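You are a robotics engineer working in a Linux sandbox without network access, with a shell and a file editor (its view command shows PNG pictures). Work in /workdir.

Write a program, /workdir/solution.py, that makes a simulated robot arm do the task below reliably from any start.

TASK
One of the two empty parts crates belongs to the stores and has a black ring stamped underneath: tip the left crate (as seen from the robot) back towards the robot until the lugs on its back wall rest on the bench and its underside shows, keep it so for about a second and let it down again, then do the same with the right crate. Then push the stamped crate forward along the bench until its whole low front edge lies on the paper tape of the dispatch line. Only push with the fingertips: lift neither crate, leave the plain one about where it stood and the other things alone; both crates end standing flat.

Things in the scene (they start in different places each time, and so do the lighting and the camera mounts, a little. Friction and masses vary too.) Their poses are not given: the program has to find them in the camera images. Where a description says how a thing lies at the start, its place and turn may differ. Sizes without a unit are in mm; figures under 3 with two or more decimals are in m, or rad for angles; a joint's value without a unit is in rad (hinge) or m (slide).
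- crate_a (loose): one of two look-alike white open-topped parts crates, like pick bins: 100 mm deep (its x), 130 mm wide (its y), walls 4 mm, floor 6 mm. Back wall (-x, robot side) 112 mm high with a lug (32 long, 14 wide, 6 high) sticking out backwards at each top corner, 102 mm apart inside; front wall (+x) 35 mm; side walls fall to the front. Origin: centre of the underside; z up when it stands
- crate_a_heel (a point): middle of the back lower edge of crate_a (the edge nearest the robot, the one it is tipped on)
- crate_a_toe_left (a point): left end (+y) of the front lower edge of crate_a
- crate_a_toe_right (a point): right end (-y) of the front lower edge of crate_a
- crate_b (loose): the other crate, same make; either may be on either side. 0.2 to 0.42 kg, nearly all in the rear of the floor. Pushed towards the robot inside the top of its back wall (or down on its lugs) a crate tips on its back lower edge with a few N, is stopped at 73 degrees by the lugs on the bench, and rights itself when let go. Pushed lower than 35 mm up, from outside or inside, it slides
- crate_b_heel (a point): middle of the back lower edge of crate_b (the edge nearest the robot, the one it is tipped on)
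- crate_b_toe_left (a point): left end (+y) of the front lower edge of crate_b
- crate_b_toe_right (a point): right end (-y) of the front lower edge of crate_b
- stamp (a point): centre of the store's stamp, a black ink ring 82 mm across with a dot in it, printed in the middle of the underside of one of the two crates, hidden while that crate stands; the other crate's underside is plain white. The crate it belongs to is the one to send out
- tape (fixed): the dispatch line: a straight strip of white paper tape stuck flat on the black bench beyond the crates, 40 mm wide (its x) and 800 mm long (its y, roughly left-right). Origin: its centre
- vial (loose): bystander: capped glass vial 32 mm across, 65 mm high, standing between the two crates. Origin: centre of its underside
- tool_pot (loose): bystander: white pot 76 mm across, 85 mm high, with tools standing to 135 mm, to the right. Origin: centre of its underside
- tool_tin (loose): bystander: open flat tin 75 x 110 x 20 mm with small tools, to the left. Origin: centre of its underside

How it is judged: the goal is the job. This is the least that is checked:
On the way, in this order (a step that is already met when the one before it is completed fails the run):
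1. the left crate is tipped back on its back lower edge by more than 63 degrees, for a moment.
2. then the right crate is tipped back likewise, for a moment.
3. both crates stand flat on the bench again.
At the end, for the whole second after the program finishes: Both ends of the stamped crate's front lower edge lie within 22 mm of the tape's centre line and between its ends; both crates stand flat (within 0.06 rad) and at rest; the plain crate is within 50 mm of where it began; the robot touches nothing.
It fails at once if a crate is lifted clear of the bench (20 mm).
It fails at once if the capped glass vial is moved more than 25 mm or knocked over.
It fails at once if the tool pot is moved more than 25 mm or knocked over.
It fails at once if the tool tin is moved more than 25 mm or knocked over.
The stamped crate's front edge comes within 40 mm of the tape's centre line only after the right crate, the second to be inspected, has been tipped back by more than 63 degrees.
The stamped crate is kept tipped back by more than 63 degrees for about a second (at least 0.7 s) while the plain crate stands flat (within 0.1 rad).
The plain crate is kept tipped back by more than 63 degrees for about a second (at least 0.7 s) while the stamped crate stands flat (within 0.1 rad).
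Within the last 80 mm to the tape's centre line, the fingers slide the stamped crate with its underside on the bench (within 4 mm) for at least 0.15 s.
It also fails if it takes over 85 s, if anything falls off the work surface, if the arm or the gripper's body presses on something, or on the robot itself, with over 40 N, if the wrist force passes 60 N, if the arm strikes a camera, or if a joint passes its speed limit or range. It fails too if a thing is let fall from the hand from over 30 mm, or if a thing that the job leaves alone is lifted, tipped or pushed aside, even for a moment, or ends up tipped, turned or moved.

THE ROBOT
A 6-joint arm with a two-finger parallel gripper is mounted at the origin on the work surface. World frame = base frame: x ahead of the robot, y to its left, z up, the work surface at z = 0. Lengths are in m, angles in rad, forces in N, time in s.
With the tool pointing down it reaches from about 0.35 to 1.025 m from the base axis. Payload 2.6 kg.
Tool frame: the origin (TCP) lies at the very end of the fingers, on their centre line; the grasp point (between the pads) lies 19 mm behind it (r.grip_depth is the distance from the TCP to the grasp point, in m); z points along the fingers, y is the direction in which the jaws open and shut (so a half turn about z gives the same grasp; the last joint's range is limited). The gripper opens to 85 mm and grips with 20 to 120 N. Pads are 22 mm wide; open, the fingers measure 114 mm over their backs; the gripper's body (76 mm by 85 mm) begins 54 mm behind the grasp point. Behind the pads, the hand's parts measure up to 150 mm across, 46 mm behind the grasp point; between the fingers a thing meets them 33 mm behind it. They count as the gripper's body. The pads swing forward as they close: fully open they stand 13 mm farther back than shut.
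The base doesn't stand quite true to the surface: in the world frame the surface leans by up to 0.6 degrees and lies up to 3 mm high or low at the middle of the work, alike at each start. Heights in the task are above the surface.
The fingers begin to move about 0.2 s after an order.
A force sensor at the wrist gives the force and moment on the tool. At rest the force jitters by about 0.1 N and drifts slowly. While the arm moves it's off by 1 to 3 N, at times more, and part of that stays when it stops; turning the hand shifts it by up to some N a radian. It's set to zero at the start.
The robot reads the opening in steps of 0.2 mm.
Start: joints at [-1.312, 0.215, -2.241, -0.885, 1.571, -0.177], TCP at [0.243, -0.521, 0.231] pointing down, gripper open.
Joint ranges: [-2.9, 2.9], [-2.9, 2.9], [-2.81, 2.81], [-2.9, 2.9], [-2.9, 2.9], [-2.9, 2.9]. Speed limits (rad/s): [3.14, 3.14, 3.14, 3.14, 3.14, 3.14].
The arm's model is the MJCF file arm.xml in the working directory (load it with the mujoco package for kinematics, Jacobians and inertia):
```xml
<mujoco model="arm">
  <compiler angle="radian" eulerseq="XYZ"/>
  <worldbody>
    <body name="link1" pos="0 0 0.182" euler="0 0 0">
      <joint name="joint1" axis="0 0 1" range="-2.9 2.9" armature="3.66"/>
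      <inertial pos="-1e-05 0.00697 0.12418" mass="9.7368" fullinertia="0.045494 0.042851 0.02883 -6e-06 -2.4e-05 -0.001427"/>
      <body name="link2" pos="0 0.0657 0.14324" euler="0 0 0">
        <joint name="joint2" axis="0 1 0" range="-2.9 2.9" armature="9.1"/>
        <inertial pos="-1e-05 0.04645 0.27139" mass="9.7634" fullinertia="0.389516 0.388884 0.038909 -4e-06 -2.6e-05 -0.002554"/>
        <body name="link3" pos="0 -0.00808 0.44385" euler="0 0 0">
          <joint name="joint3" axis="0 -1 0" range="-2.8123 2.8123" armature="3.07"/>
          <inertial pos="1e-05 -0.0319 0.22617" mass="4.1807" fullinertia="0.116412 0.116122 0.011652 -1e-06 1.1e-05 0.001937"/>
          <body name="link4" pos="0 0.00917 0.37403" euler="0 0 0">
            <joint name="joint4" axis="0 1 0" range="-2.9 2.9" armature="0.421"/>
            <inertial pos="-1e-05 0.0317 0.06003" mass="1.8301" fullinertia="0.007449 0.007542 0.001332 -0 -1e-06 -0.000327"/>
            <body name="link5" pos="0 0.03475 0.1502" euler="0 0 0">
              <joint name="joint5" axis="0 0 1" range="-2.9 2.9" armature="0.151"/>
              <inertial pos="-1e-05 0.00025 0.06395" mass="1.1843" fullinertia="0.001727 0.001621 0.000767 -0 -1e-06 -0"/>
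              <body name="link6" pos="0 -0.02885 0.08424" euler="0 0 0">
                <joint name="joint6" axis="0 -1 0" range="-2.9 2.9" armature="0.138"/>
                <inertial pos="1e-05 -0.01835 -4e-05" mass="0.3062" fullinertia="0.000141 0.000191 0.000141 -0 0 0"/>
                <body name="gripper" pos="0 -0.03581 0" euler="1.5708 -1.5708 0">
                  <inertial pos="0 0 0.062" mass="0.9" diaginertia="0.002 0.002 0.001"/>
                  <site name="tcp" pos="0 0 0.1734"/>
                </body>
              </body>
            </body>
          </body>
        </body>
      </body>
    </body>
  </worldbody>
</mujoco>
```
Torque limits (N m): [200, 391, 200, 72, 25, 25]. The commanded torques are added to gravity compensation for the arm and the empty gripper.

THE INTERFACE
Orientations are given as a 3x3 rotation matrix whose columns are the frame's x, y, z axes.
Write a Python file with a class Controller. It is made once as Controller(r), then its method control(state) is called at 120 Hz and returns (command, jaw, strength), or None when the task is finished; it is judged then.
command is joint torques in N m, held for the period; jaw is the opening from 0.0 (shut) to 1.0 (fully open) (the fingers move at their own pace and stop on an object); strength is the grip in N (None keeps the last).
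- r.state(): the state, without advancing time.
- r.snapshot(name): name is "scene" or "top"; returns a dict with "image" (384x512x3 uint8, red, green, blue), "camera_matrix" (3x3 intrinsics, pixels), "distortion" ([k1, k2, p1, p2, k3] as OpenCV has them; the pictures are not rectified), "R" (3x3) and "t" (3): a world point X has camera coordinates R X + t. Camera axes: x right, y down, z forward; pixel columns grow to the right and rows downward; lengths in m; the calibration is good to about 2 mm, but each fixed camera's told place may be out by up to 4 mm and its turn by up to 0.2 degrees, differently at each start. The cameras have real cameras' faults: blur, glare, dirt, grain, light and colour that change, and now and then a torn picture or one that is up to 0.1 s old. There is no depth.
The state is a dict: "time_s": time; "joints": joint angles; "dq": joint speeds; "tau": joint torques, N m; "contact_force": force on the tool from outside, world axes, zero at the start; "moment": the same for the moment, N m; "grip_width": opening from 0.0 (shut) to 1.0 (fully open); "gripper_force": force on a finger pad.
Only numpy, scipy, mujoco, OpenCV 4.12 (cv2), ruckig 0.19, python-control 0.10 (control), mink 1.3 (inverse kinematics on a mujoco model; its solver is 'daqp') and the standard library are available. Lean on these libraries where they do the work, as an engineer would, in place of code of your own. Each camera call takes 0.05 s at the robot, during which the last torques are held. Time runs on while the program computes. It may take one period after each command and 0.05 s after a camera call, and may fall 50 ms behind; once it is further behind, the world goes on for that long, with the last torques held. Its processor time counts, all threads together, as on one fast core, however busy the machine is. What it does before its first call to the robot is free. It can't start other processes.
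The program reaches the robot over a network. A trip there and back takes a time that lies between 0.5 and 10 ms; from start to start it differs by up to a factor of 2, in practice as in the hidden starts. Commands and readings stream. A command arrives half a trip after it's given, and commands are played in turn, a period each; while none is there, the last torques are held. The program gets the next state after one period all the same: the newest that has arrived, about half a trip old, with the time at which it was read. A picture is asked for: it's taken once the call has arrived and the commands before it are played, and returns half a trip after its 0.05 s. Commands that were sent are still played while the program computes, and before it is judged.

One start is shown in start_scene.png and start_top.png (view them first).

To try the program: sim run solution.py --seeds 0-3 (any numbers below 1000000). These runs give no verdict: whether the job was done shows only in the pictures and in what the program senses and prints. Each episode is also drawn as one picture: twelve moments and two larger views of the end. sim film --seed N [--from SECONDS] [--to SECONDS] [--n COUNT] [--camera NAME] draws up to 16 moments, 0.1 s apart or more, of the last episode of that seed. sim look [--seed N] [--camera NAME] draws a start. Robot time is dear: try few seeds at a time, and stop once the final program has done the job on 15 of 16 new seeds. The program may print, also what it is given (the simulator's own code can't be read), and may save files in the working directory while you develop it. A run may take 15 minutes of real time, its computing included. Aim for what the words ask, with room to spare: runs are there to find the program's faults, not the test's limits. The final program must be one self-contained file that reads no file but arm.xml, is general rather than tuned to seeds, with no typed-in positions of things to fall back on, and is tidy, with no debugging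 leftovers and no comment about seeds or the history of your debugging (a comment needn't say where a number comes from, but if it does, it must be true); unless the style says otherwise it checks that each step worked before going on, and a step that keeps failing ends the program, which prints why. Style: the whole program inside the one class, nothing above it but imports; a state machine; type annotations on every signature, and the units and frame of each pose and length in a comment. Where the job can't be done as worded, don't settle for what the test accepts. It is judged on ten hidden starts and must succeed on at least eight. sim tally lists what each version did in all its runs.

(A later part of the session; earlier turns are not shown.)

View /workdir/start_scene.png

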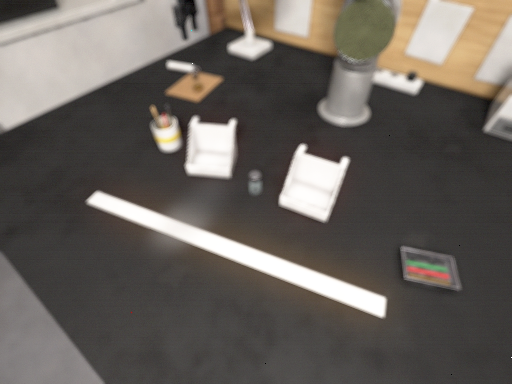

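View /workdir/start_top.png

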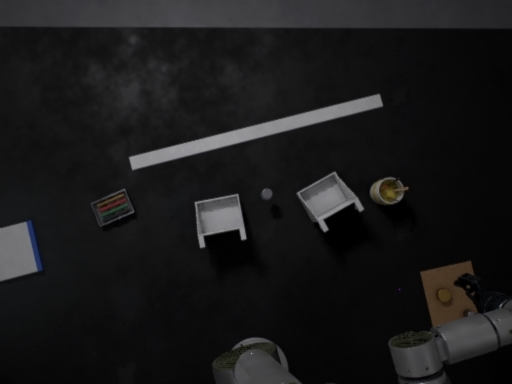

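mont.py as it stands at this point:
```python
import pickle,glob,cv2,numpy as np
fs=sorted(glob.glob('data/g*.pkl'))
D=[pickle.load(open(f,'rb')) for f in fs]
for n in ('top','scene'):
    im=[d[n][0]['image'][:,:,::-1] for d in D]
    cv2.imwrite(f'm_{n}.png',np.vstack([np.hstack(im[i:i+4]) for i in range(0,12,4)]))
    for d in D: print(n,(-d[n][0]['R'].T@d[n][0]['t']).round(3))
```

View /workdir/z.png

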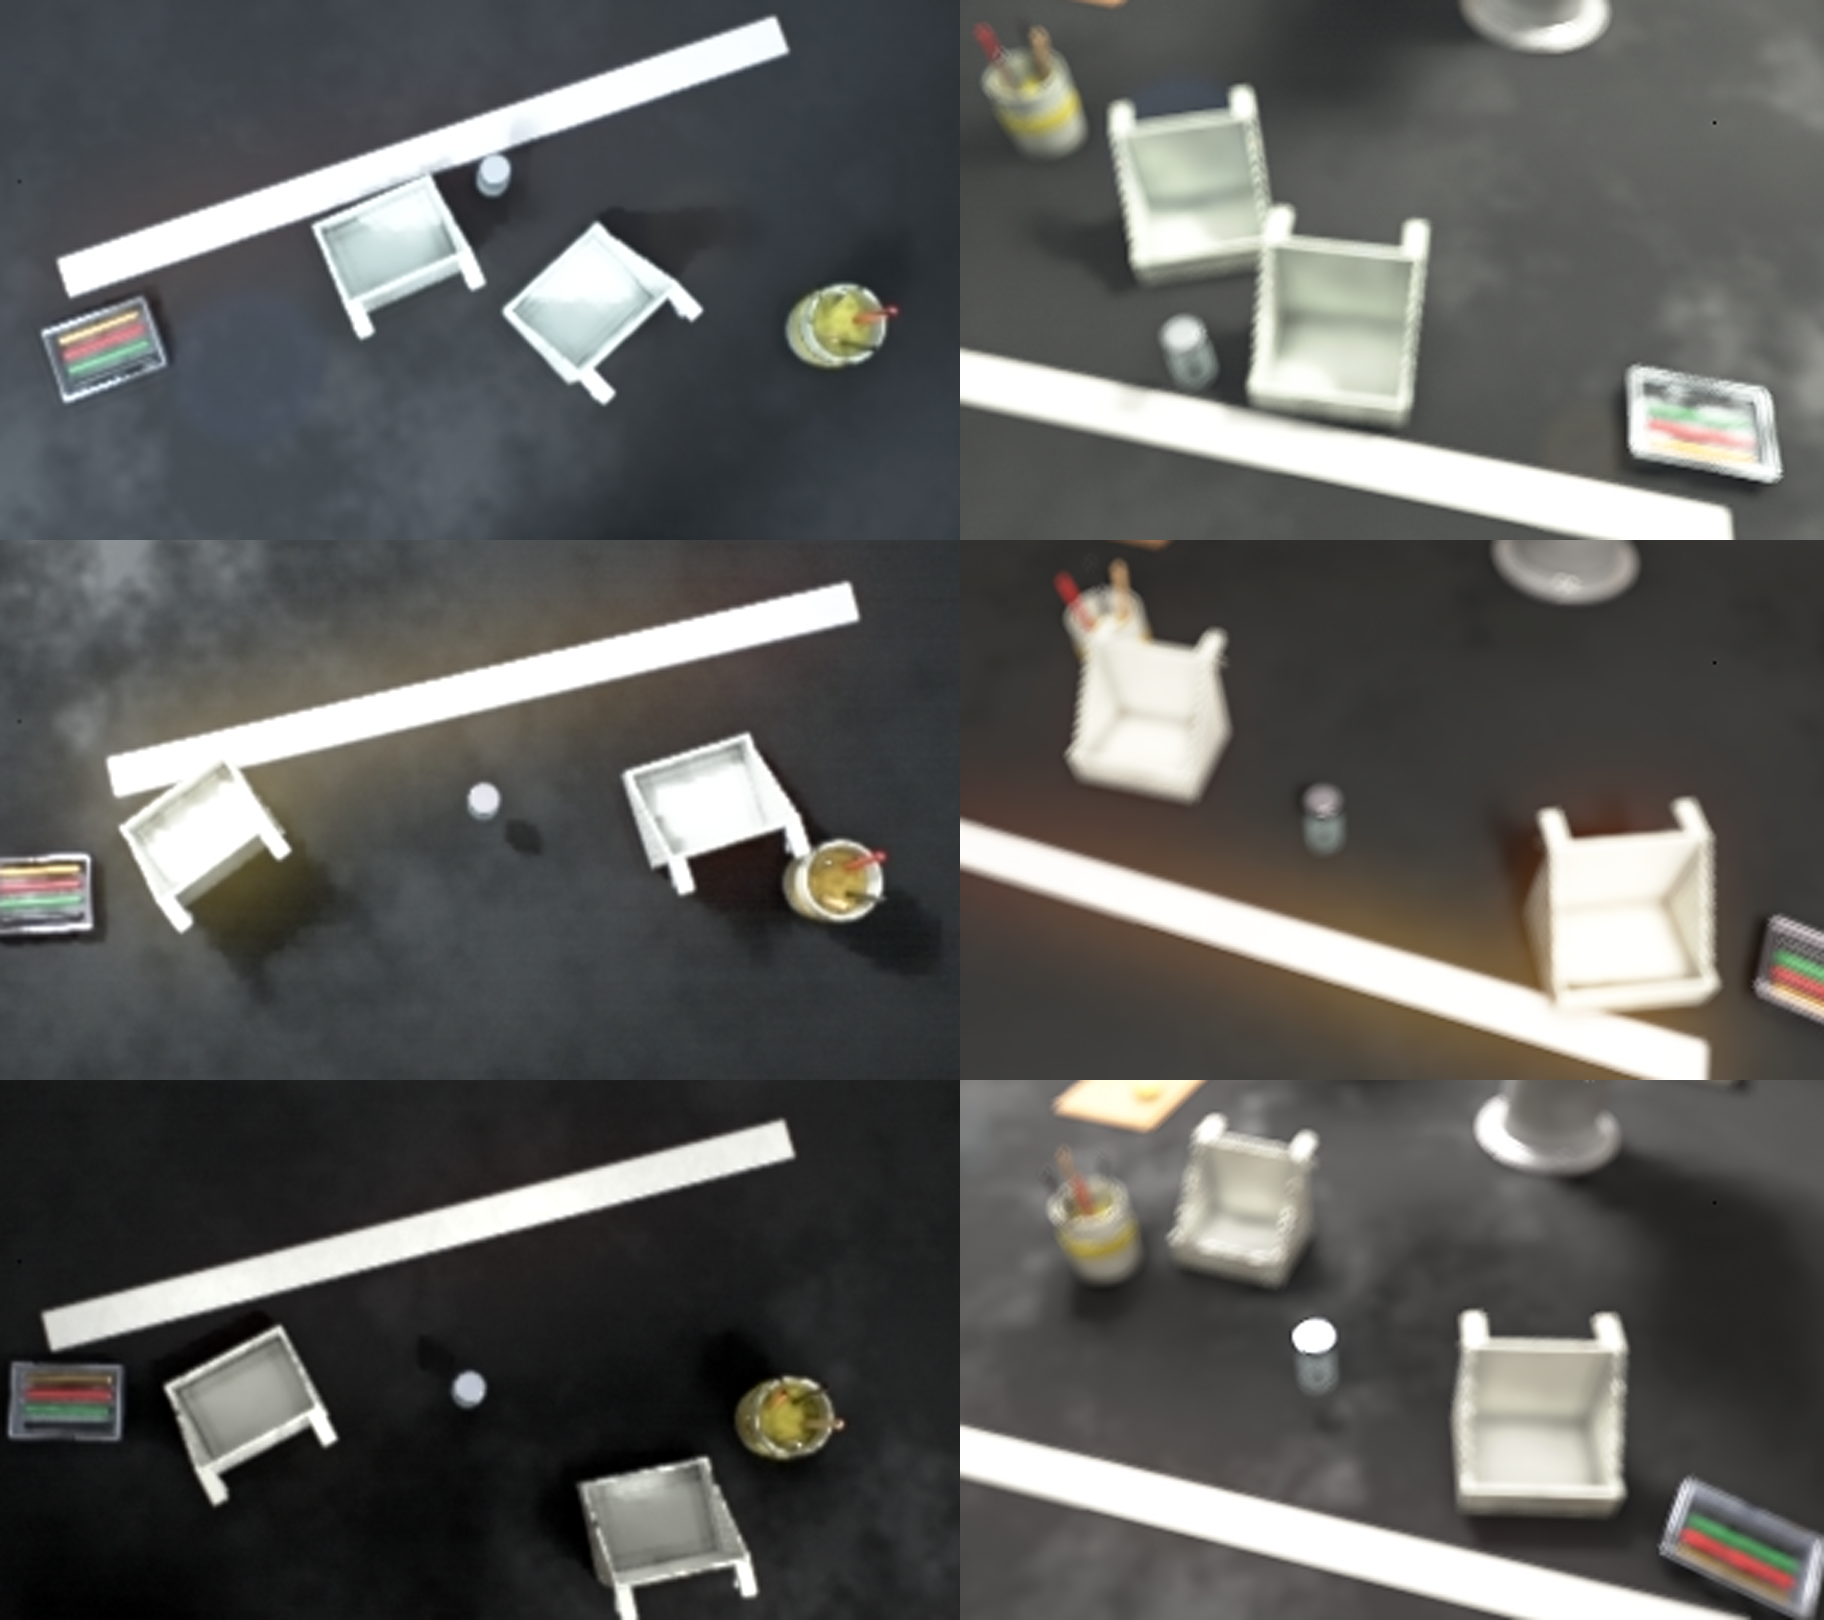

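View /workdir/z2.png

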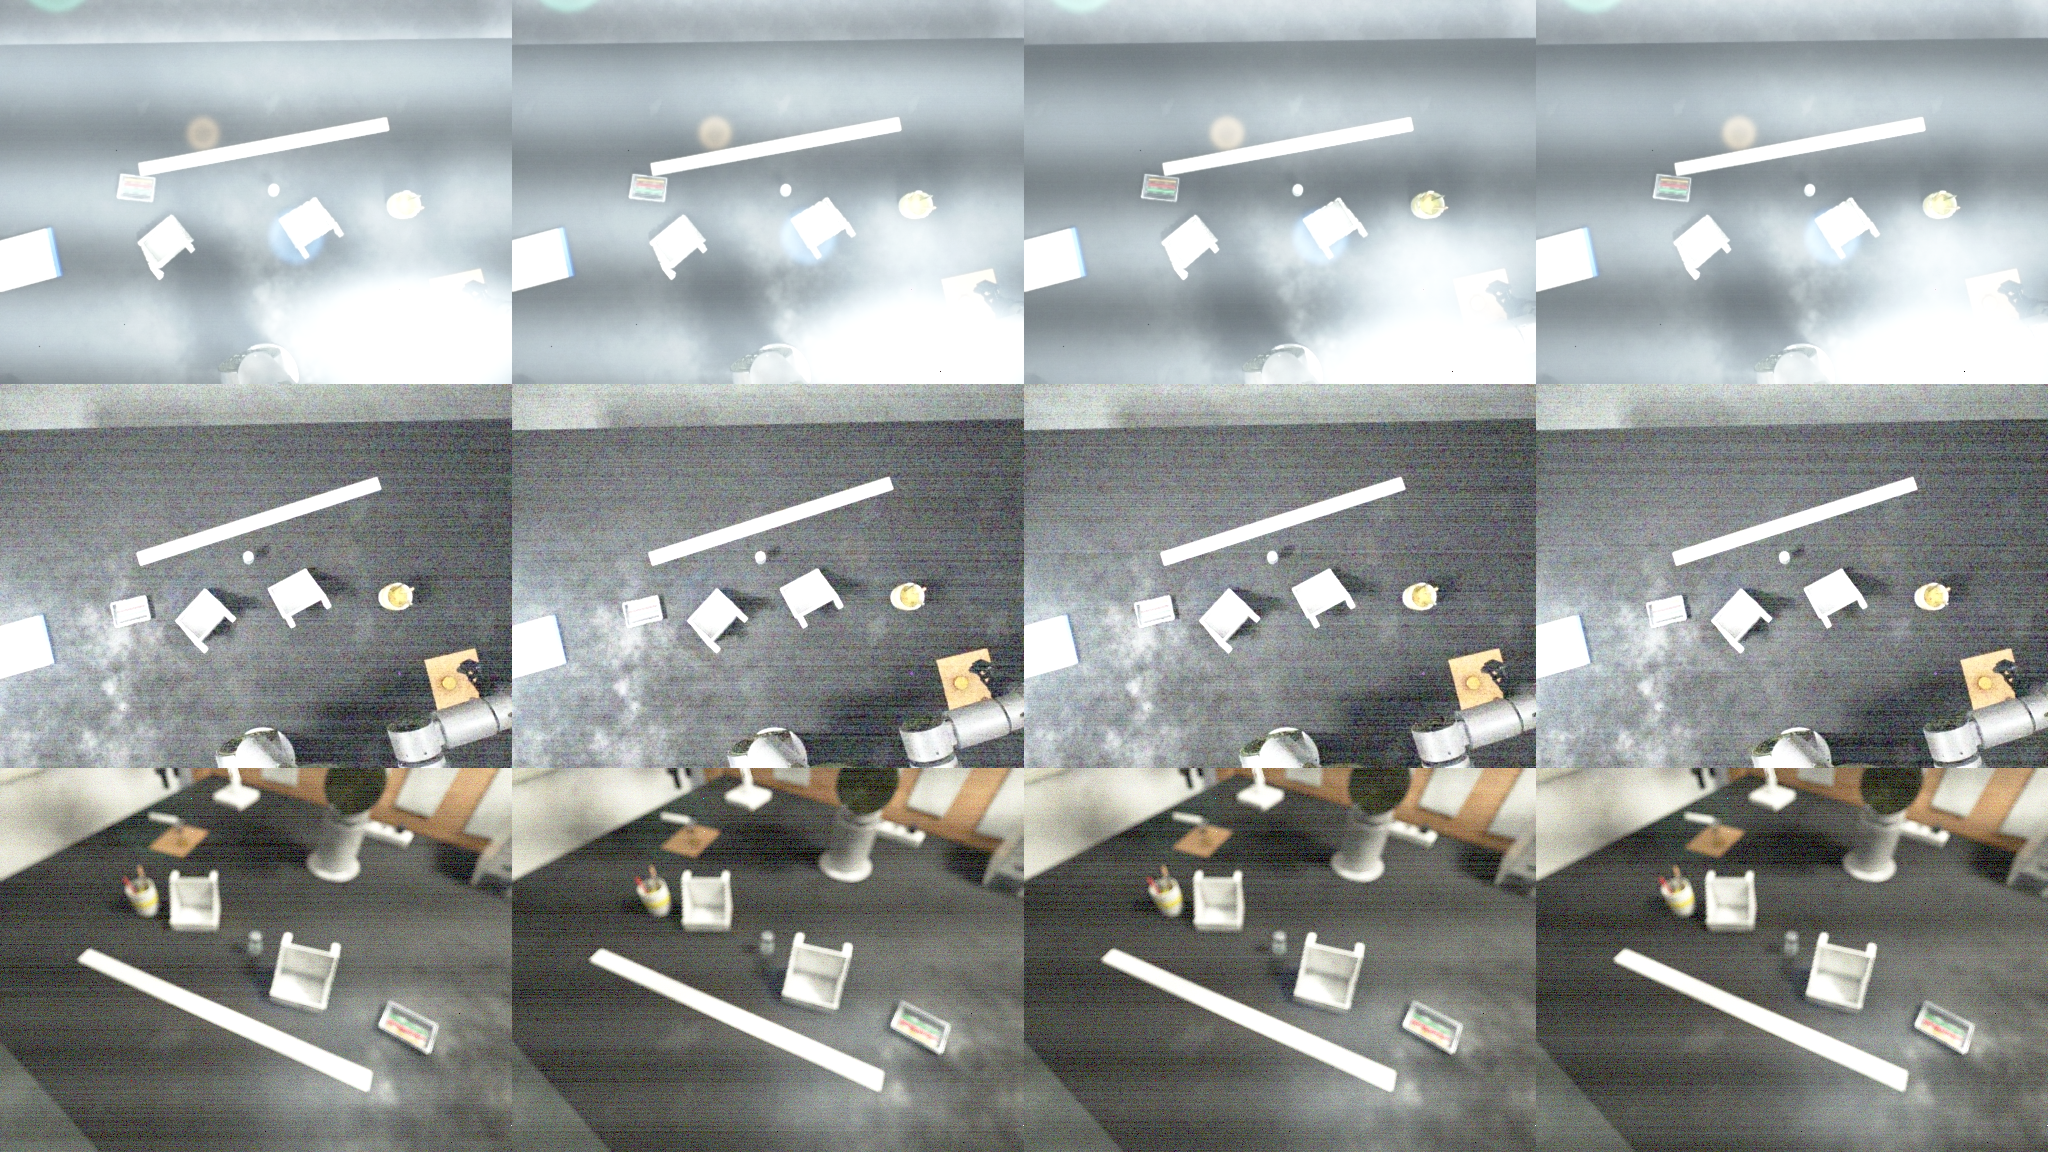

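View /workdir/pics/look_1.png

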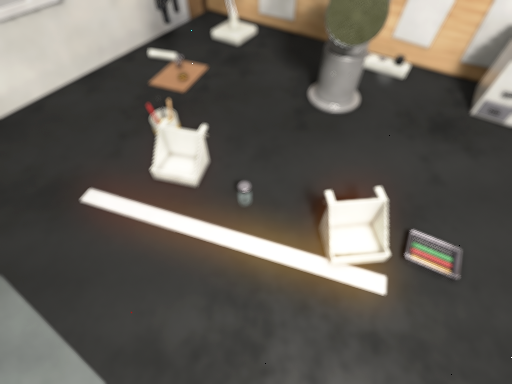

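```bash
cd /workdir; cat > vis.py <<'E'
import numpy as np, cv2
from scipy.optimize import least_squares
class V:
    CELL=0.003
    AREA=(0.24,0.90,-0.60,0.60)
    BODY=np.array([[x,y,z] for y in(-.065,.065) for x,z in((-.05,0),(.05,0),(.05,.035),(-.043,.112),(-.05,.112))])
    LUG=np.array([[x,y,z] for x in(-.082,-.05) for y in(.051,.065) for z in(.106,.112)])
    CRATE=(BODY,LUG,LUG*[1,-1,1])
    TAPE=(np.array([[x,y,0] for x in(-.02,.02) for y in(-.4,.4)]),)
    @staticmethod
    def merge(shots):
        fr=[s['image'].astype(np.float32).mean(2) for s in shots]
        fr=[f/f.mean() for f in fr]
        g=np.median(fr,0).astype(np.float32)
        lo,hi=np.percentile(g,[30,99])
        v=dict(shots[-1]); v['grey']=(g-np.float32(lo))/np.float32(hi-lo); return v
    @staticmethod
    def project(v,P):
        c=P@v['R'].T+v['t']; n=c[...,:2]/c[...,2:]; r2=(n**2).sum(-1,keepdims=True); k=v['distortion']
        n=n*(1+r2*(k[0]+r2*(k[1]+r2*k[4])))
        K=v['camera_matrix']; return n*[K[0,0],K[1,1]]+K[:2,2]
    @staticmethod
    def sample(img,uv):
        return cv2.remap(img,uv.astype(np.float32),None,cv2.INTER_LINEAR,borderMode=cv2.BORDER_REPLICATE)
    @staticmethod
    def place(pose,P):
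        c,s=np.cos(pose[2]),np.sin(pose[2])
        return P@np.array([[c,s,0],[-s,c,0],[0,0,1]])+[pose[0],pose[1],0]
    def grid(s):
        return np.meshgrid(np.arange(s.AREA[0],s.AREA[1],s.CELL),np.arange(s.AREA[2],s.AREA[3],s.CELL),indexing='ij')
    def edges(s,v,z):
        c=v.setdefault('edges',{})
        if z not in c:
            X,Y=s.grid()
            im=cv2.GaussianBlur(s.sample(v['grey'],s.project(v,np.dstack([X,Y,np.full_like(X,z)]))),(0,0),1.0)
            gx,gy=np.gradient(im); m=np.hypot(gx,gy)+0.04
            c[z]=(-gx/m,-gy/m)
        return c[z]
    @staticmethod
    def line(a,b,z,n):
        a,b=np.array(a),np.array(b); d=(b-a)/np.linalg.norm(b-a)
        return [[*(a+(b-a)*(i+.5)/n),z,d[1],-d[0]] for i in range(n)]
    def rect(s,hx,hy,z,nx,ny):
        return np.array(s.line((hx,-hy),(hx,hy),z,ny)+s.line((hx,hy),(-hx,hy),z,nx)+s.line((-hx,hy),(-hx,-hy),z,ny)+s.line((-hx,-hy),(hx,-hy),z,nx))
    @staticmethod
    def circle(r,z):
        a=np.arange(20)*np.pi/10
        return np.c_[r*np.cos(a),r*np.sin(a),np.full(20,z),np.cos(a),np.sin(a)]
    def crate_outline(s):
        half=s.line((.05,0),(.05,.065),.035,2)+s.line((.05,0),(.05,.065),0.,2)+s.line((-.05,.05),(-.05,0),.112,3)
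        half+=s.line((-.055,.065),(-.082,.065),.112,2)+s.line((-.082,.051),(-.055,.051),.112,2)+s.line((-.082,.065),(-.082,.051),.112,1)
        half+=s.line((.05,.065),(-.05,.065),0.,3)+[[.045,.065,.035,0,1],[.01,.065,.065,0,1],[-.015,.065,.085,0,1]]
        half=np.array(half); return np.vstack([half,half*[1,-1,1,1,-1]])
    def search(s,views,outline,yaws):
        X,_=s.grid(); H,W=X.shape
        best=np.full((H,W),-1,np.float32); arg=np.zeros((H,W))
        pad=140
        maps={}
        for z in set(outline[:,2]):
            maps[z]=[np.pad(sum(s.edges(v,z)[k] for v in views),pad) for k in (0,1)]
        for yaw in yaws:
            P=s.place((0,0,yaw),outline[:,:3]); N=s.place((0,0,yaw),np.c_[outline[:,3:],np.zeros(len(outline))])
            sc=np.zeros((H,W),np.float32)
            for p,n in zip(P,N):
                i,j=np.round(p[:2]/s.CELL).astype(int)+pad
                for k in (0,1): sc+=np.float32(n[k])*maps[p[2]][k][i:i+H,j:j+W]
            sc/=len(P)*len(views); m=sc>best; best[m]=sc[m]; arg[m]=yaw
        return best,arg
    def peak(s,sc,arg,mask):
        X,Y=s.grid(); k=np.unravel_index(np.argmax(np.where(mask,sc,-1)),sc.shape)
        return np.array([X[k],Y[k],arg[k]]),float(sc[k])
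    def silhouette(s,v,parts,pose):
        pix=[s.project(v,s.place(pose,p)).astype(np.float32) for p in parts]
        idx=[cv2.convexHull(p,returnPoints=False)[:,0] for p in pix]
        pts=[];nor=[]
        for k,(p,u,h) in enumerate(zip(parts,pix,idx)):
            for a,b in zip(h,np.roll(h,-1)):
                d=u[b]-u[a]; L=np.linalg.norm(d); n=np.array([d[1],-d[0]])/L
                if n@(u[a]-u.mean(0))<0: n=-n
                m=int(L/3)
                for f in (np.arange(m)+.5)/max(m,1):
                    q=u[a]+f*d+2*n
                    if all(cv2.pointPolygonTest(pix[o][idx[o]],(float(q[0]),float(q[1])),True)<-1.5 for o in range(len(parts)) if o!=k):
                        pts.append(p[a]+f*(p[b]-p[a])); nor.append(n)
        return np.array(pts),np.array(nor)
    def fit(s,v,parts,pose):
        x=np.r_[pose,0.]; img=cv2.GaussianBlur(v['grey'],(0,0),0.7)
        for reach in (5,3,2.5):
            P,N=s.silhouette(v,parts,x[:3]); u=s.project(v,s.place(x,P))
            t=np.arange(-reach-.5,reach+.51,.25)
            prof=s.sample(img,u[:,None]+t[None,:,None]*N[:,None])
            g=prof[:,:-4]-prof[:,4:]; k=g.argmax(1); st=g.max(1)
            ok=(st>0.3*np.percentile(st,75))&(k>0)&(k<g.shape[1]-1)
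            w=np.clip(g-0.7*st[:,None],0,None)+1e-9
            e=u+N*((w*t[2:-2]).sum(1)/w.sum(1))[:,None]
            res=lambda y:(((s.project(v,s.place(y,P))-e)*N).sum(1)+y[3])[ok]
            r=least_squares(res,x,loss='cauchy',f_scale=0.5,x_scale=[.003,.003,.05,1],max_nfev=12); x=r.x
        return x,float((np.abs(r.fun)<1).sum()/len(P))
    def survey(s,top,scene):
        X,Y=s.grid(); both=[top,scene]; out={}
        sc,arg=s.search(both,s.rect(.02,.4,0.,2,16),np.arange(-.2,.6,.015))
        tape,q=s.peak(sc,arg,X>0); out['tape']=(tape,q)
        near=(X-tape[0])*np.cos(tape[2])+(Y-tape[1])*np.sin(tape[2])<-0.02
        sc,arg=s.search(both,s.crate_outline(),np.arange(-.5,1.25,.07))
        free=near.copy(); cr=[]
        for i in range(3):
            p,q=s.peak(sc,arg,free); cr.append((p,q))
            if i<2: free&=np.hypot(X-p[0],Y-p[1])>0.08
        out['third']=cr[2]
        out['left'],out['right']=sorted(cr[:2],key=lambda c:-c[0][1])
        L,R=out['left'][0],out['right'][0]
        for n,o,yaws,m,vs in (('vial',s.circle(.016,.065),[0],(Y<L[1])&(Y>R[1]),both),('pot',s.circle(.038,.085),[0],Y<R[1],both),('tin',s.rect(.0375,.055,.02,5,7),np.arange(-1.57,1.57,.1),Y>L[1],both)):
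            sc,arg=s.search(vs,o,yaws); out[n]=s.peak(sc,arg,free&m)
            out[n+'2']=s.peak(sc,arg,free&m&(np.hypot(X-out[n][0][0],Y-out[n][0][1])>.03))
        return out
if __name__=='__main__':
    import pickle,glob,time
    np.set_printoptions(precision=3,suppress=True)
    s=V(); ims=[]
    for f in sorted(glob.glob('data/g*.pkl')):
        d=pickle.load(open(f,'rb')); t0=time.time()
        top,scene=s.merge(d['top']),s.merge(d['scene']); o=s.survey(top,scene)
        print(f,time.time()-t0,{k:round(v[1],2) for k,v in o.items()})
        im=cv2.resize(d['top'][-1]['image'][:,:,::-1],None,fx=2,fy=2)
        F={}
        for n in('tape','left','right'):
            parts=s.TAPE if n=='tape' else s.CRATE
            a,qa=s.fit(top,parts,o[n][0]); b,qb=s.fit(scene,parts,o[n][0]); F[n]=a
            print('  ',n,a,round(qa,2),'d(mm,mm,deg)',((b-a)[:3]*[1e3,1e3,57.3]).round(1),round(b[3],2),round(qb,2))
            for u in s.project(top,s.place(a,s.silhouette(top,parts,a)[0])): cv2.circle(im,tuple((u*2+.5).round().astype(int)),1,(0,0,255),-1)
        for n,ol in (('vial',s.circle(.016,.065)),('pot',s.circle(.038,.085)),('tin',s.rect(.0375,.055,.02,5,7))):
            for u in s.project(top,s.place(o[n][0],ol[:,:3])): cv2.circle(im,tuple((u*2+.5).round().astype(int)),1,(255,0,255),-1)
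        loc=lambda fr,p:(s.place((0,0,-fr[2]),np.atleast_2d(np.r_[p[:2]-fr[:2],0]))[0,:2]*1e3).round()
        for n in('left','right'):
            toes=s.place(F[n],np.array([[.05,.065,0],[.05,-.065,0]]))
            print('    ',n,'toes',loc(F['tape'],toes[0]),loc(F['tape'],toes[1]),'dyaw',round((F[n][2]-F['tape'][2])*57.3),{k:loc(F[n],o[k][0]) for k in('vial','pot' if n=='right' else 'tin','left' if n=='right' else 'right')})
        ims.append(im[170:570,170:880])
    while len(ims)%3: ims.append(ims[0]*0)
    cv2.imwrite('z.png',np.vstack([np.hstack(ims[i:i+3]) for i in range(0,len(ims),3)]))
E
python vis.py
```

View /workdir/z.png

```text
data/g1799216434.752.pkl 1.8931548595428467 {'tape': 0.76, 'third': 0.25, 'left': 0.53, 'right': 0.64, 'vial': 0.74, 'vial2': 0.4, 'pot': 0.52, 'pot2': 0.29, 'tin': 0.5, 'tin2': 0.33}
   tape [ 0.723 -0.006  0.169  0.567] 1.0 d(mm,mm,deg) [-6.7 -2.2  0.3] 1.63 1.0
   left [ 0.55   0.16   0.297 -0.413] 0.89 d(mm,mm,deg) [-11.6  -4.9   1.2] 1.53 0.74
   right [ 0.502 -0.232  0.588  0.361] 0.98 d(mm,mm,deg) [-9.6 -5.1  0.7] 1.26 0.95
     left toes [-102.  264.] [-85. 135.] dyaw 7 {'vial': array([ -96., -147.]), 'tin': array([ 22., 259.]), 'right': array([-163., -356.])}
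     right toes [-237. -105.] [-184. -224.] dyaw 24 {'vial': array([123., 185.]), 'pot': array([ -43., -161.]), 'left': array([247., 301.])}
data/g1799216434.915.pkl 1.6144087314605713 {'tape': 0.81, 'third': 0.24, 'left': 0.54, 'right': 0.57, 'vial': 0.66, 'vial2': 0.35, 'pot': 0.35, 'pot2': 0.24, 'tin': 0.58, 'tin2': 0.29}
   tape [0.711 0.027 0.311 0.448] 0.97 d(mm,mm,deg) [ 4.4 -2.3  0.3] 1.51 0.93
   left [0.613 0.063 0.4   0.216] 0.98 d(mm,mm,deg) [ 3.4 -5.5  0.2] 0.79 0.87
   right [ 0.549 -0.132  0.731  0.385] 1.0 d(mm,mm,deg) [ 5.3 -4.2  0.4] 1.25 0.69
     left toes [-39. 134.] [-27.   4.] dyaw 5 {'vial': array([  21., -126.]), 'tin': array([ 23., 309.]), 'right': array([-130., -160.])}
     right toes [-184.  -22.] [-131. -141.] dyaw 24 {'vial': array([156., -23.]), 'pot': array([-185., -161.]), 'left': array([175., 101.])}
data/g1799216466.859.pkl 1.480747938156128 {'tape': 0.78, 'third': 0.22, 'left': 0.5, 'right': 0.61, 'vial': 0.82, 'vial2': 0.41, 'pot': 0.43, 'pot2': 0.29, 'tin': 0.64, 'tin2': 0.29}
   tape [ 0.711 -0.006  0.182  0.587] 0.97 d(mm,mm,deg) [-4.4  1.   0.3] 1.33 0.94
   left [0.575 0.278 0.604 0.27 ] 0.86 d(mm,mm,deg) [-6.5 -0.5  0. ] 0.83 0.84
   right [ 0.423 -0.236  0.328  0.404] 0.98 d(mm,mm,deg) [-2.7  6.   0.3] 0.69 0.97
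     left toes [-63. 384.] [-10. 265.] dyaw 24 {'vial': array([-149., -250.]), 'tin': array([ 22., 168.]), 'right': array([-414., -333.])}
     right toes [-285. -103.] [-266. -231.] dyaw 8 {'vial': array([234., 157.]), 'pot': array([  98., -177.]), 'left': array([305., 440.])}
data/g1799216467.423.pkl 1.839608907699585 {'tape': 0.78, 'third': 0.19, 'left': 0.51, 'right': 0.61, 'vial': 0.75, 'vial2': 0.39, 'pot': 0.51, 'pot2': 0.22, 'tin': 0.55, 'tin2': 0.29}
   tape [ 0.699 -0.012  0.256  0.535] 0.96 d(mm,mm,deg) [1.  3.3 0.3] 1.37 0.97
   left [0.543 0.273 0.657 0.054] 0.8 d(mm,mm,deg) [-1.   1.  -0.3] 0.8 0.74
   right [ 0.584 -0.237  0.324  0.314] 0.98 d(mm,mm,deg) [0.4 4.9 0.3] 0.54 0.86
     left toes [-58. 394.] [ -7. 275.] dyaw 23 {'vial': array([-148., -246.]), 'tin': array([ 50., 178.]), 'right': array([-275., -424.])}
     right toes [-122. -120.] [-114. -250.] dyaw 4 {'vial': array([ 64., 216.]), 'pot': array([-115.,  -91.]), 'left': array([127., 498.])}
data/g1799216467.530.pkl 1.550600528717041 {'tape': 0.81, 'third': 0.24, 'left': 0.64, 'right': 0.72, 'vial': 0.82, 'vial2': 0.36, 'pot': 0.41, 'pot2': 0.26, 'tin': 0.7, 'tin2': 0.31}
   tape [0.725 0.014 0.208 0.799] 1.0 d(mm,mm,deg) [ 3.1 -0.3  0.5] 1.5 1.0
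   left [0.505 0.151 0.292 0.372] 0.96 d(mm,mm,deg) [-2.  -2.3  0.2] 1.27 0.84
   right [ 0.458 -0.064  0.57   0.707] 1.0 d(mm,mm,deg) [ 0.7 -2.7  0.5] 1.45 0.92
     left toes [-143.  248.] [-132.  119.] dyaw 5 {'vial': array([  84., -198.]), 'tin': array([ 90., 219.]), 'right': array([-106., -194.])}
     right toes [-254.   57.] [-208.  -65.] dyaw 21 {'vial': array([181., -58.]), 'pot': array([-138., -273.]), 'left': array([152., 153.])}
data/g1799216468.018.pkl 1.4757633209228516 {'tape': 0.81, 'third': 0.22, 'left': 0.69, 'right': 0.59, 'vial': 0.81, 'vial2': 0.43, 'pot': 0.44, 'pot2': 0.25, 'tin': 0.56, 'tin2': 0.29}
   tape [ 0.728 -0.     0.177  0.482] 1.0 d(mm,mm,deg) [2.8 3.  0.6] 1.53 1.0
   left [0.52  0.097 0.523 0.172] 1.0 d(mm,mm,deg) [-1.9 -0.6  0.6] 1.23 0.92
   right [ 0.469 -0.167  0.475  0.362] 0.97 d(mm,mm,deg) [-1.5 -2.4  1.4] 1.08 0.89
     left toes [-163.  210.] [-119.   88.] dyaw 20 {'vial': array([  14., -154.]), 'tin': array([134., 272.]), 'right': array([-174., -198.])}
     right toes [-256.  -42.] [-217. -166.] dyaw 17 {'vial': array([187.,  58.]), 'pot': array([  10., -253.]), 'left': array([166., 214.])}
data/g1799216477.630.pkl 1.3009305000305176 {'tape': 0.8, 'third': 0.25, 'left': 0.55, 'right': 0.69, 'vial': 0.82, 'vial2': 0.41, 'pot': 0.38, 'pot2': 0.25, 'tin': 0.63, 'tin2': 0.27}
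   tape [ 0.714 -0.007  0.228  0.562] 1.0 d(mm,mm,deg) [4.2 3.2 0.1] 1.4 1.0
   left [0.528 0.203 0.526 0.454] 0.93 d(mm,mm,deg) [-7.5  2.1 -0.2] -0.88 0.7
   right [ 0.508 -0.109  0.885  0.535] 1.0 d(mm,mm,deg) [ 2.7  0.4 -0. ] 1.28 0.96
     left toes [-105.  324.] [-67. 200.] dyaw 17 {'vial': array([  -1., -186.]), 'tin': array([108., 174.]), 'right': array([-175., -258.])}
     right toes [-224.   29.] [-145.  -74.] dyaw 38 {'vial': array([189.,   8.]), 'pot': array([-233., -201.]), 'left': array([257., 180.])}
data/g1799216479.026.pkl 1.489046335220337 {'tape': 0.84, 'third': 0.21, 'left': 0.68, 'right': 0.67, 'vial': 0.7, 'vial2': 0.37, 'pot': 0.41, 'pot2': 0.26, 'tin': 0.56, 'tin2': 0.26}
   tape [0.719 0.015 0.204 0.598] 1.0 d(mm,mm,deg) [0.4 1.7 0. ] 0.95 1.0
   left [0.442 0.166 0.359 0.16 ] 0.95 d(mm,mm,deg) [-2.4  1.7  0. ] 0.52 1.0
   right [ 0.539 -0.18   0.661  0.416] 0.87 d(mm,mm,deg) [ 0.3  1.  -0.3] 0.85 1.0
     left toes [-201.  275.] [-181.  147.] dyaw 9 {'vial': array([  56., -179.]), 'tin': array([133., 177.]), 'right': array([ -32., -354.])}
     right toes [-199.  -75.] [-142. -191.] dyaw 26 {'vial': array([137., 145.]), 'pot': array([ -81., -214.]), 'left': array([137., 331.])}
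data/g1799216482.317.pkl 1.500641107559204 {'tape': 0.75, 'third': 0.2, 'left': 0.6, 'right': 0.65, 'vial': 0.8, 'vial2': 0.39, 'pot': 0.43, 'pot2': 0.28, 'tin': 0.53, 'tin2': 0.34}
   tape [ 0.734 -0.006  0.283  1.04 ] 1.0 d(mm,mm,deg) [-6.   0.9  0.4] 1.62 0.99
   left [0.44  0.176 0.799 0.468] 0.96 d(mm,mm,deg) [-11.4  -1.8   1.4] 0.97 0.88
   right [ 0.5   -0.107  0.464  0.773] 1.0 d(mm,mm,deg) [-7.8  1.   0.5] 1.16 0.82
     left toes [-220.  338.] [-156.  225.] dyaw 30 {'vial': array([  15., -221.]), 'tin': array([171., 144.]), 'right': array([-159., -236.])}
     right toes [-215.   41.] [-192.  -87.] dyaw 10 {'vial': array([160.,  76.]), 'pot': array([-149., -252.]), 'left': array([ 69., 283.])}
data/g1799216482.321.pkl 1.3706908226013184 {'tape': 0.81, 'third': 0.22, 'left': 0.52, 'right': 0.58, 'vial': 0.72, 'vial2': 0.35, 'pot': 0.34, 'pot2': 0.24, 'tin': 0.6, 'tin2': 0.31}
   tape [0.708 0.018 0.285 0.24 ] 1.0 d(mm,mm,deg) [4.3 0.  0.2] 1.6 0.99
   left [0.529 0.191 0.517 0.204] 1.0 d(mm,mm,deg) [ 2.2 -0.  -0.6] 0.99 0.93
   right [ 0.418 -0.223  0.232  0.099] 0.93 d(mm,mm,deg) [ 1.3  0.1 -0.5] 1.11 0.76
     left toes [-89. 291.] [-59. 164.] dyaw 13 {'vial': array([ -96., -203.]), 'tin': array([ 87., 162.]), 'right': array([-302., -303.])}
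     right toes [-292.  -88.] [-299. -218.] dyaw -3 {'vial': array([168., 155.]), 'pot': array([  73., -143.]), 'left': array([207., 374.])}
data/g1799216488.925.pkl 1.8571946620941162 {'tape': 0.8, 'third': 0.25, 'left': 0.57, 'right': 0.64, 'vial': 0.79, 'vial2': 0.44, 'pot': 0.47, 'pot2': 0.28, 'tin': 0.63, 'tin2': 0.32}
   tape [ 0.732 -0.011  0.188  0.569] 0.97 d(mm,mm,deg) [2.5 3.1 0.4] 1.41 0.97
   left [0.614 0.172 0.459 0.336] 0.9 d(mm,mm,deg) [-0.8  2.  -0.1] 1.16 0.85
   right [ 0.563 -0.228  0.549  0.495] 0.97 d(mm,mm,deg) [-0.6  2.2  1.2] 0.92 0.86
     left toes [-52. 278.] [-17. 153.] dyaw 16 {'vial': array([ -99., -122.]), 'tin': array([-49., 271.]), 'right': array([-223., -332.])}
     right toes [-183. -103.] [-137. -225.] dyaw 21 {'vial': array([142., 202.]), 'pot': array([-121., -108.]), 'left': array([252., 318.])}
data/g1799216489.617.pkl 1.6960258483886719 {'tape': 0.82, 'third': 0.22, 'left': 0.57, 'right': 0.58, 'vial': 0.79, 'vial2': 0.34, 'pot': 0.32, 'pot2': 0.29, 'tin': 0.63, 'tin2': 0.33}
   tape [ 0.695 -0.     0.175  0.919] 0.99 d(mm,mm,deg) [ 4.6 -1.6  0.2] 1.4 0.97
   left [0.399 0.304 0.703 0.599] 0.91 d(mm,mm,deg) [-0.7 -4.7 -0.2] 0.56 0.63
   right [ 0.454 -0.126  0.548  0.723] 0.85 d(mm,mm,deg) [ 2.7 -1.9  1.3] 0.75 0.86
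     left toes [-228.  432.] [-162.  320.] dyaw 30 {'vial': array([ -97., -355.]), 'tin': array([185., -36.]), 'right': array([-234., -364.])}
     right toes [-237.   -3.] [-189. -124.] dyaw 21 {'vial': array([137.,  30.]), 'pot': array([ -99., -248.]), 'left': array([178., 391.])}
```

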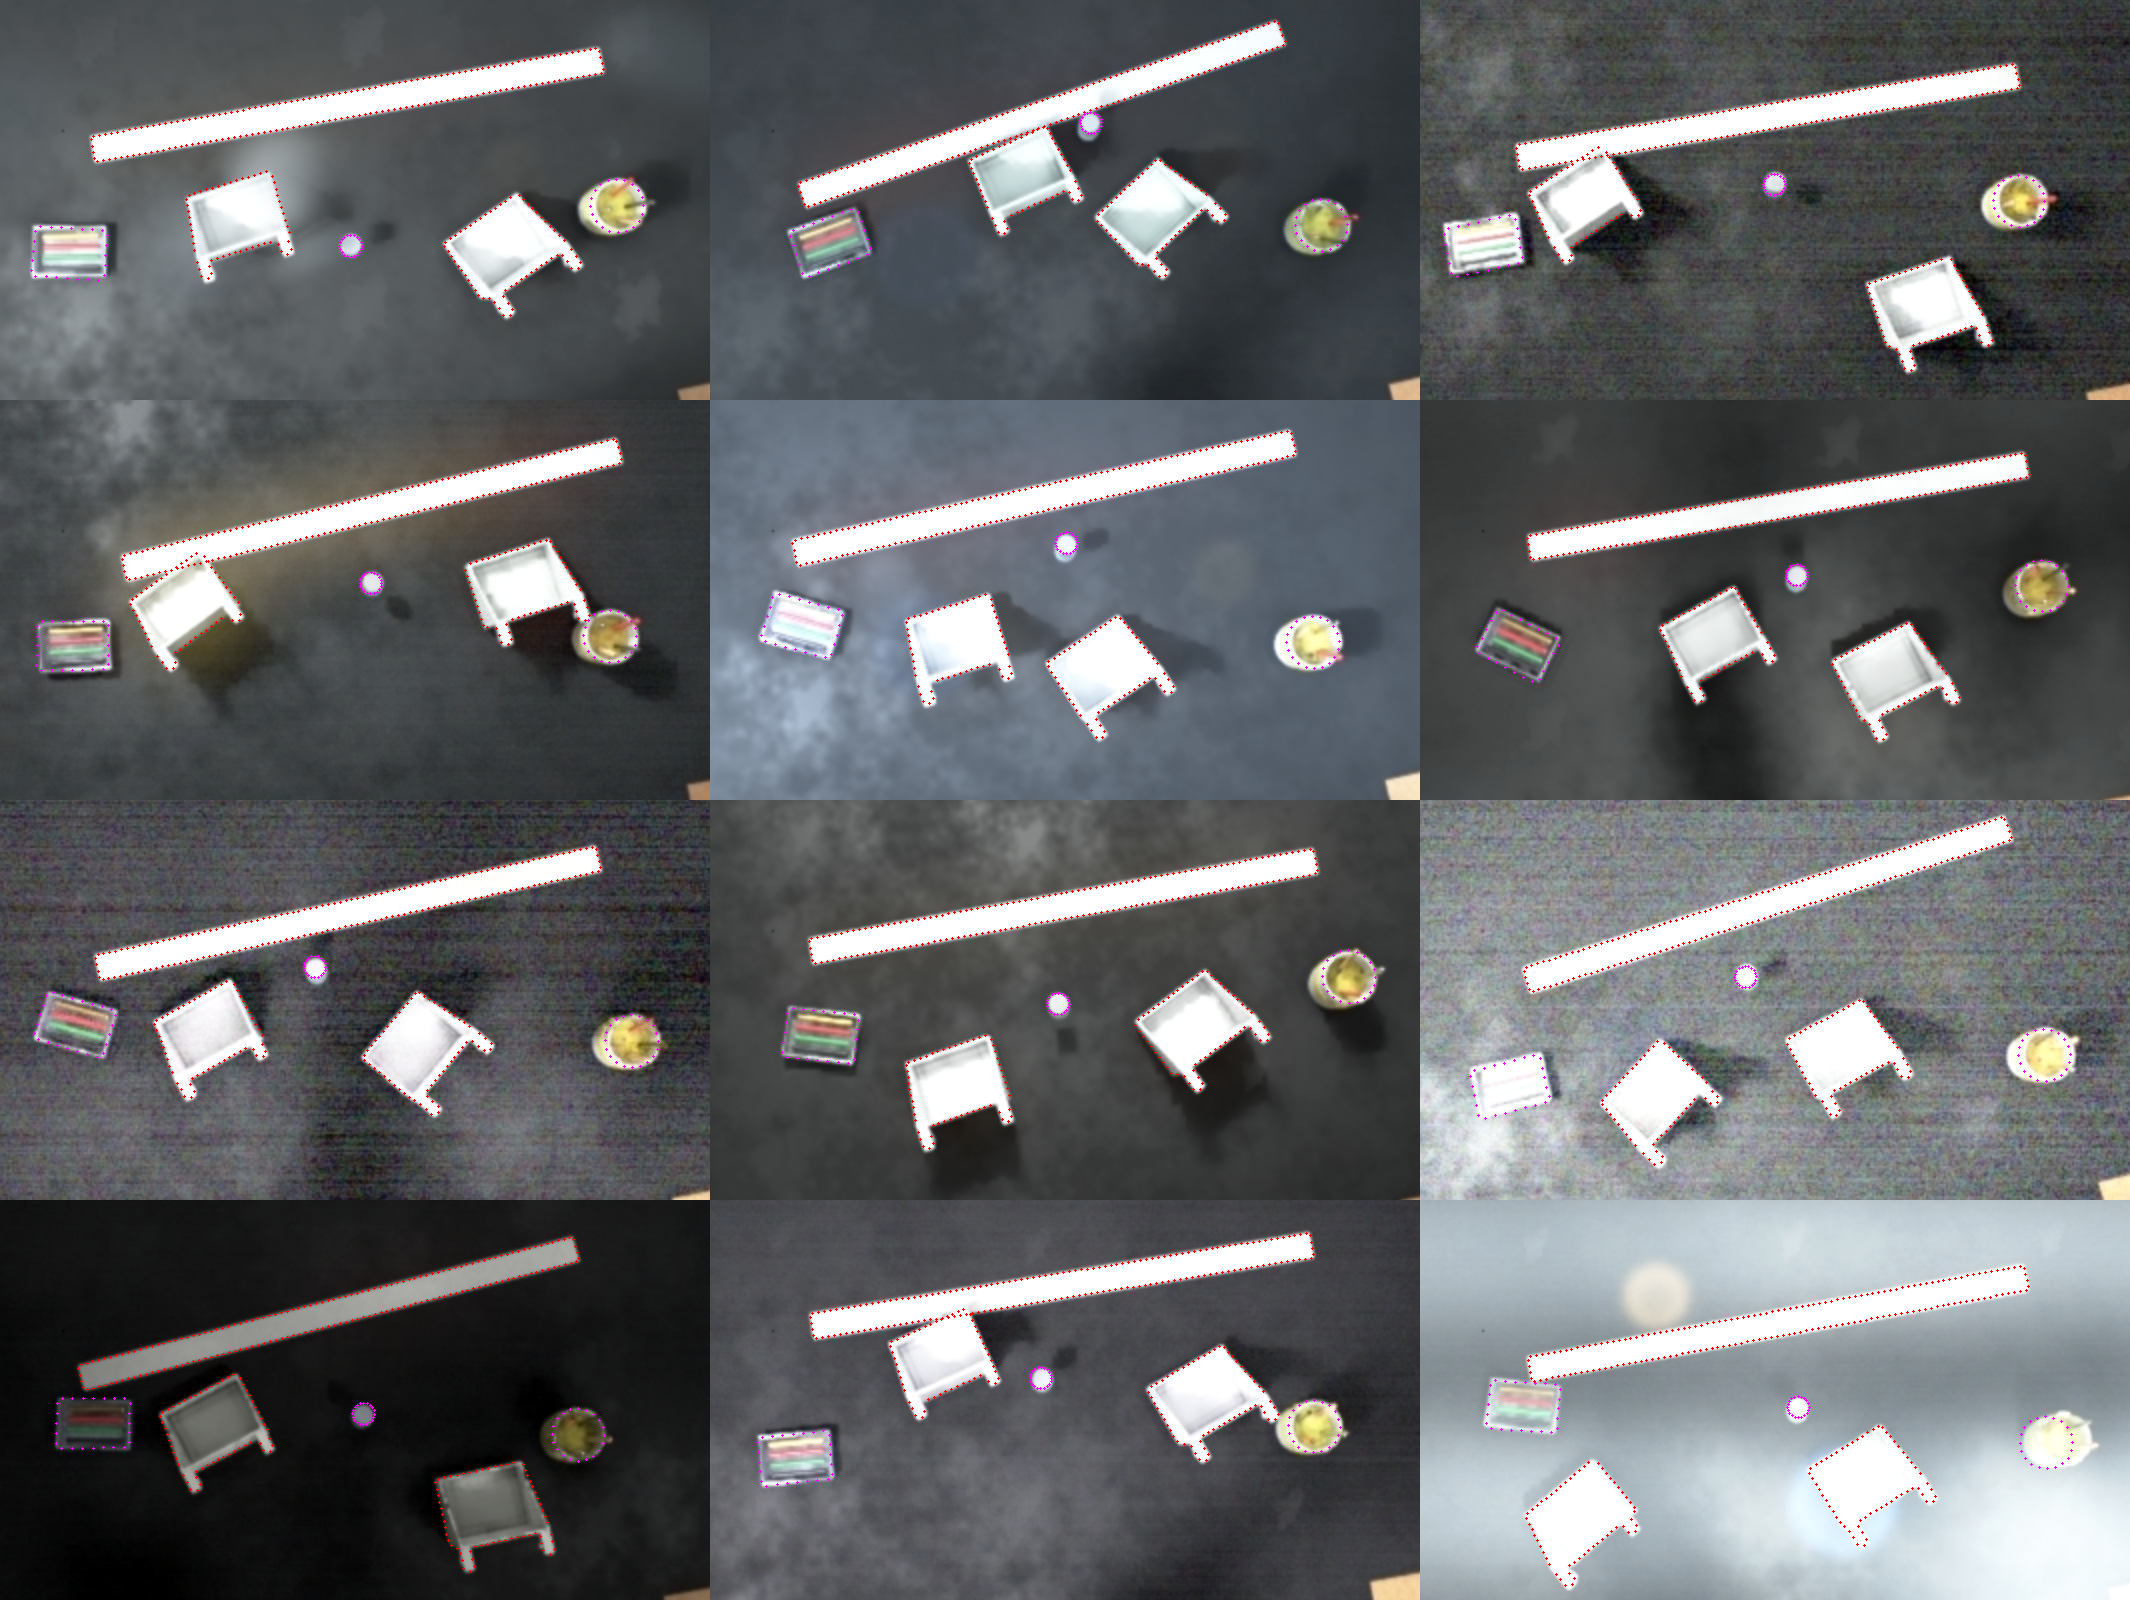

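```bash
cd /workdir; cat > an.py <<'E'
import numpy as np, mujoco, mink, time
np.set_printoptions(precision=2,suppress=True,linewidth=160)
# friction the pads need, and offset of the force along the wall, for a turn about (xc,-R)
C=np.array([[-50,65],[-50,-65],[50,65],[50,-65.]])
for rho in (.6,.7,.8):
  print('rear share',rho)
  for R in (60,75,90,120,160):
    row=[]
    for xc in (-70,-60,-50,-40,-30,-20):
        r=C-[xc,-R]; v=np.c_[r[:,1],-r[:,0]]; v/=np.linalg.norm(v,axis=1)[:,None]
        f=v*np.array([rho,rho,1-rho,1-rho])[:,None]/2; F=f.sum(0); T=(C[:,0]*f[:,1]-C[:,1]*f[:,0]).sum()
        row.append('%5.2f/%4.0f'%(F[1]/F[0],(46*F[1]-T)/F[0]))
    print(R,*row,sep='  ')
m=mujoco.MjModel.from_xml_path('arm.xml'); c=mink.Configuration(m)
q0=np.array([-1.312,0.215,-2.241,-0.885,1.571,-0.177]); c.update(q0); print(c.get_transform_frame_to_world('tcp','site').as_matrix())
task=mink.FrameTask('tcp','site',1.,.3,lm_damping=1e-3)
from scipy.spatial.transform import Rotation as Ro
for sg in (1,-1):
 for x,y,yaw in ((.442,.166,.36),(.44,.176,.8),(.458,-.064,.57),(.418,-.223,.23),(.41,.1,.3),(.41,-.08,.3)):
  out=[]
  for b in (0,12,18,24):
    R=Ro.from_euler('ZY',[yaw,np.radians(b)]).as_matrix()@np.diag([-sg,sg,-1])
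    p=np.array([x-.142*np.cos(yaw),y-.142*np.sin(yaw),.03])
    c.update(np.r_[0,q0[1:5],0]); task.set_target(mink.SE3.from_rotation_and_translation(mink.SO3.from_matrix(R),p)); t=time.time()
    for i in range(30): c.integrate_inplace(mink.solve_ik(c,[task],1.,'daqp',1e-6,limits=[]),1.)
    out.append(c.q[2])
  print(sg,x,y,yaw,np.array(out),c.q,(time.time()-t)/30)
E
python an.py
```

```text
rear share 0.6
60  -1.88/   8  -2.04/  39  -2.22/ 350  -0.08/ 218   0.08/ 183   0.17/ 176
75  -1.07/ -15  -0.81/  -9  -0.40/  13  -0.10/  55   0.02/  81   0.10/  96
90  -0.74/ -12  -0.56/  -3  -0.37/  11  -0.20/  28  -0.07/  45   0.02/  58
120  -0.51/  -6  -0.41/   0  -0.31/   7  -0.21/  15  -0.12/  22  -0.04/  29
160  -0.38/  -4  -0.31/  -0  -0.25/   4  -0.18/   8  -0.12/  13  -0.05/  17
rear share 0.7
60  -1.79/  -4  -1.98/  30  -2.22/ 498   0.34/ 245   0.43/ 200   0.51/ 191
75  -0.97/ -24  -0.71/ -16  -0.28/   9   0.06/  55   0.21/  85   0.31/ 102
90  -0.65/ -18  -0.46/  -8  -0.26/   8  -0.08/  27   0.06/  46   0.18/  61
120  -0.43/ -10  -0.33/  -3  -0.22/   5  -0.12/  14  -0.03/  23   0.06/  31
160  -0.32/  -7  -0.25/  -2  -0.18/   3  -0.11/   8  -0.05/  13   0.02/  18
rear share 0.8
60  -1.70/ -16  -1.91/  21  -2.22/ 794   0.78/ 275   0.79/ 218   0.84/ 206
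75  -0.88/ -31  -0.61/ -22  -0.18/   6   0.20/  55   0.39/  88   0.51/ 108
90  -0.57/ -23  -0.38/ -12  -0.17/   5   0.03/  26   0.19/  47   0.32/  65
120  -0.36/ -14  -0.25/  -6  -0.14/   3  -0.04/  13   0.06/  23   0.16/  33
160  -0.26/  -9  -0.19/  -4  -0.12/   2  -0.05/   8   0.02/  14   0.09/  20
[[ 0.42 -0.91  0.    0.24]
 [-0.91 -0.42  0.   -0.52]
 [-0.   -0.   -1.    0.23]
 [ 0.    0.    0.    1.  ]]
1 0.442 0.166 0.36 [-2.97 -2.85 -2.77 -2.68] [ 0.12  0.5  -2.68 -1.2   1.47  2.92] 0.00034936269124348957
1 0.44 0.176 0.8 [-2.92 -2.82 -2.75 -2.68] [ 0.1   0.59 -2.68 -1.37  1.31  2.49] 0.00032721360524495444
1 0.458 -0.064 0.57 [-2.87 -2.8  -2.75 -2.7 ] [-0.45  0.71 -2.7  -1.62  1.22  2.17] 0.00035256544748942057
1 0.418 -0.223 0.23 [-2.84 -2.77 -2.72 -2.67] [-0.79  0.7  -2.67 -1.57  1.22  2.16] 0.0003341356913248698
1 0.41 0.1 0.3 [-3.43 -3.02 -2.92 -2.82] [-0.04  0.56 -2.82 -1.41  1.43  2.83] 0.0003175497055053711
1 0.41 -0.08 0.3 [-3.21 -2.98 -2.91 -2.84] [-0.52  0.73 -2.84 -1.71  1.27  2.37] 0.000347137451171875
-1 0.442 0.166 0.36 [-3.31 -2.85 -2.77 -2.68] [ 0.12  0.5  -2.68 -1.2   1.47 -0.22] 0.00033437410990397136
-1 0.44 0.176 0.8 [-3.37 -2.82 -2.75 -2.68] [ 0.1   0.59 -2.68 -1.37  1.31 -0.65] 0.00034587383270263673
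-1 0.458 -0.064 0.57 [-4.74 -3.48 -2.75 -2.7 ] [-0.45  0.71 -2.7  -1.62  1.22 -0.98] 0.00031127134958902993
-1 0.418 -0.223 0.23 [-2.84 -3.52 -2.72 -2.67] [-0.79  0.7  -2.67 -1.57  1.22 -0.98] 0.0002947330474853516
-1 0.41 0.1 0.3 [-2.99 -3.26 -2.92 -2.82] [-0.04  0.56 -2.82 -1.41  1.43 -0.31] 0.0003180344899495443
-1 0.41 -0.08 0.3 [-3.08 -2.98 -3.37 -2.84] [-0.52  0.73 -2.84 -1.71  1.27 -0.78] 0.000159756342569987
```

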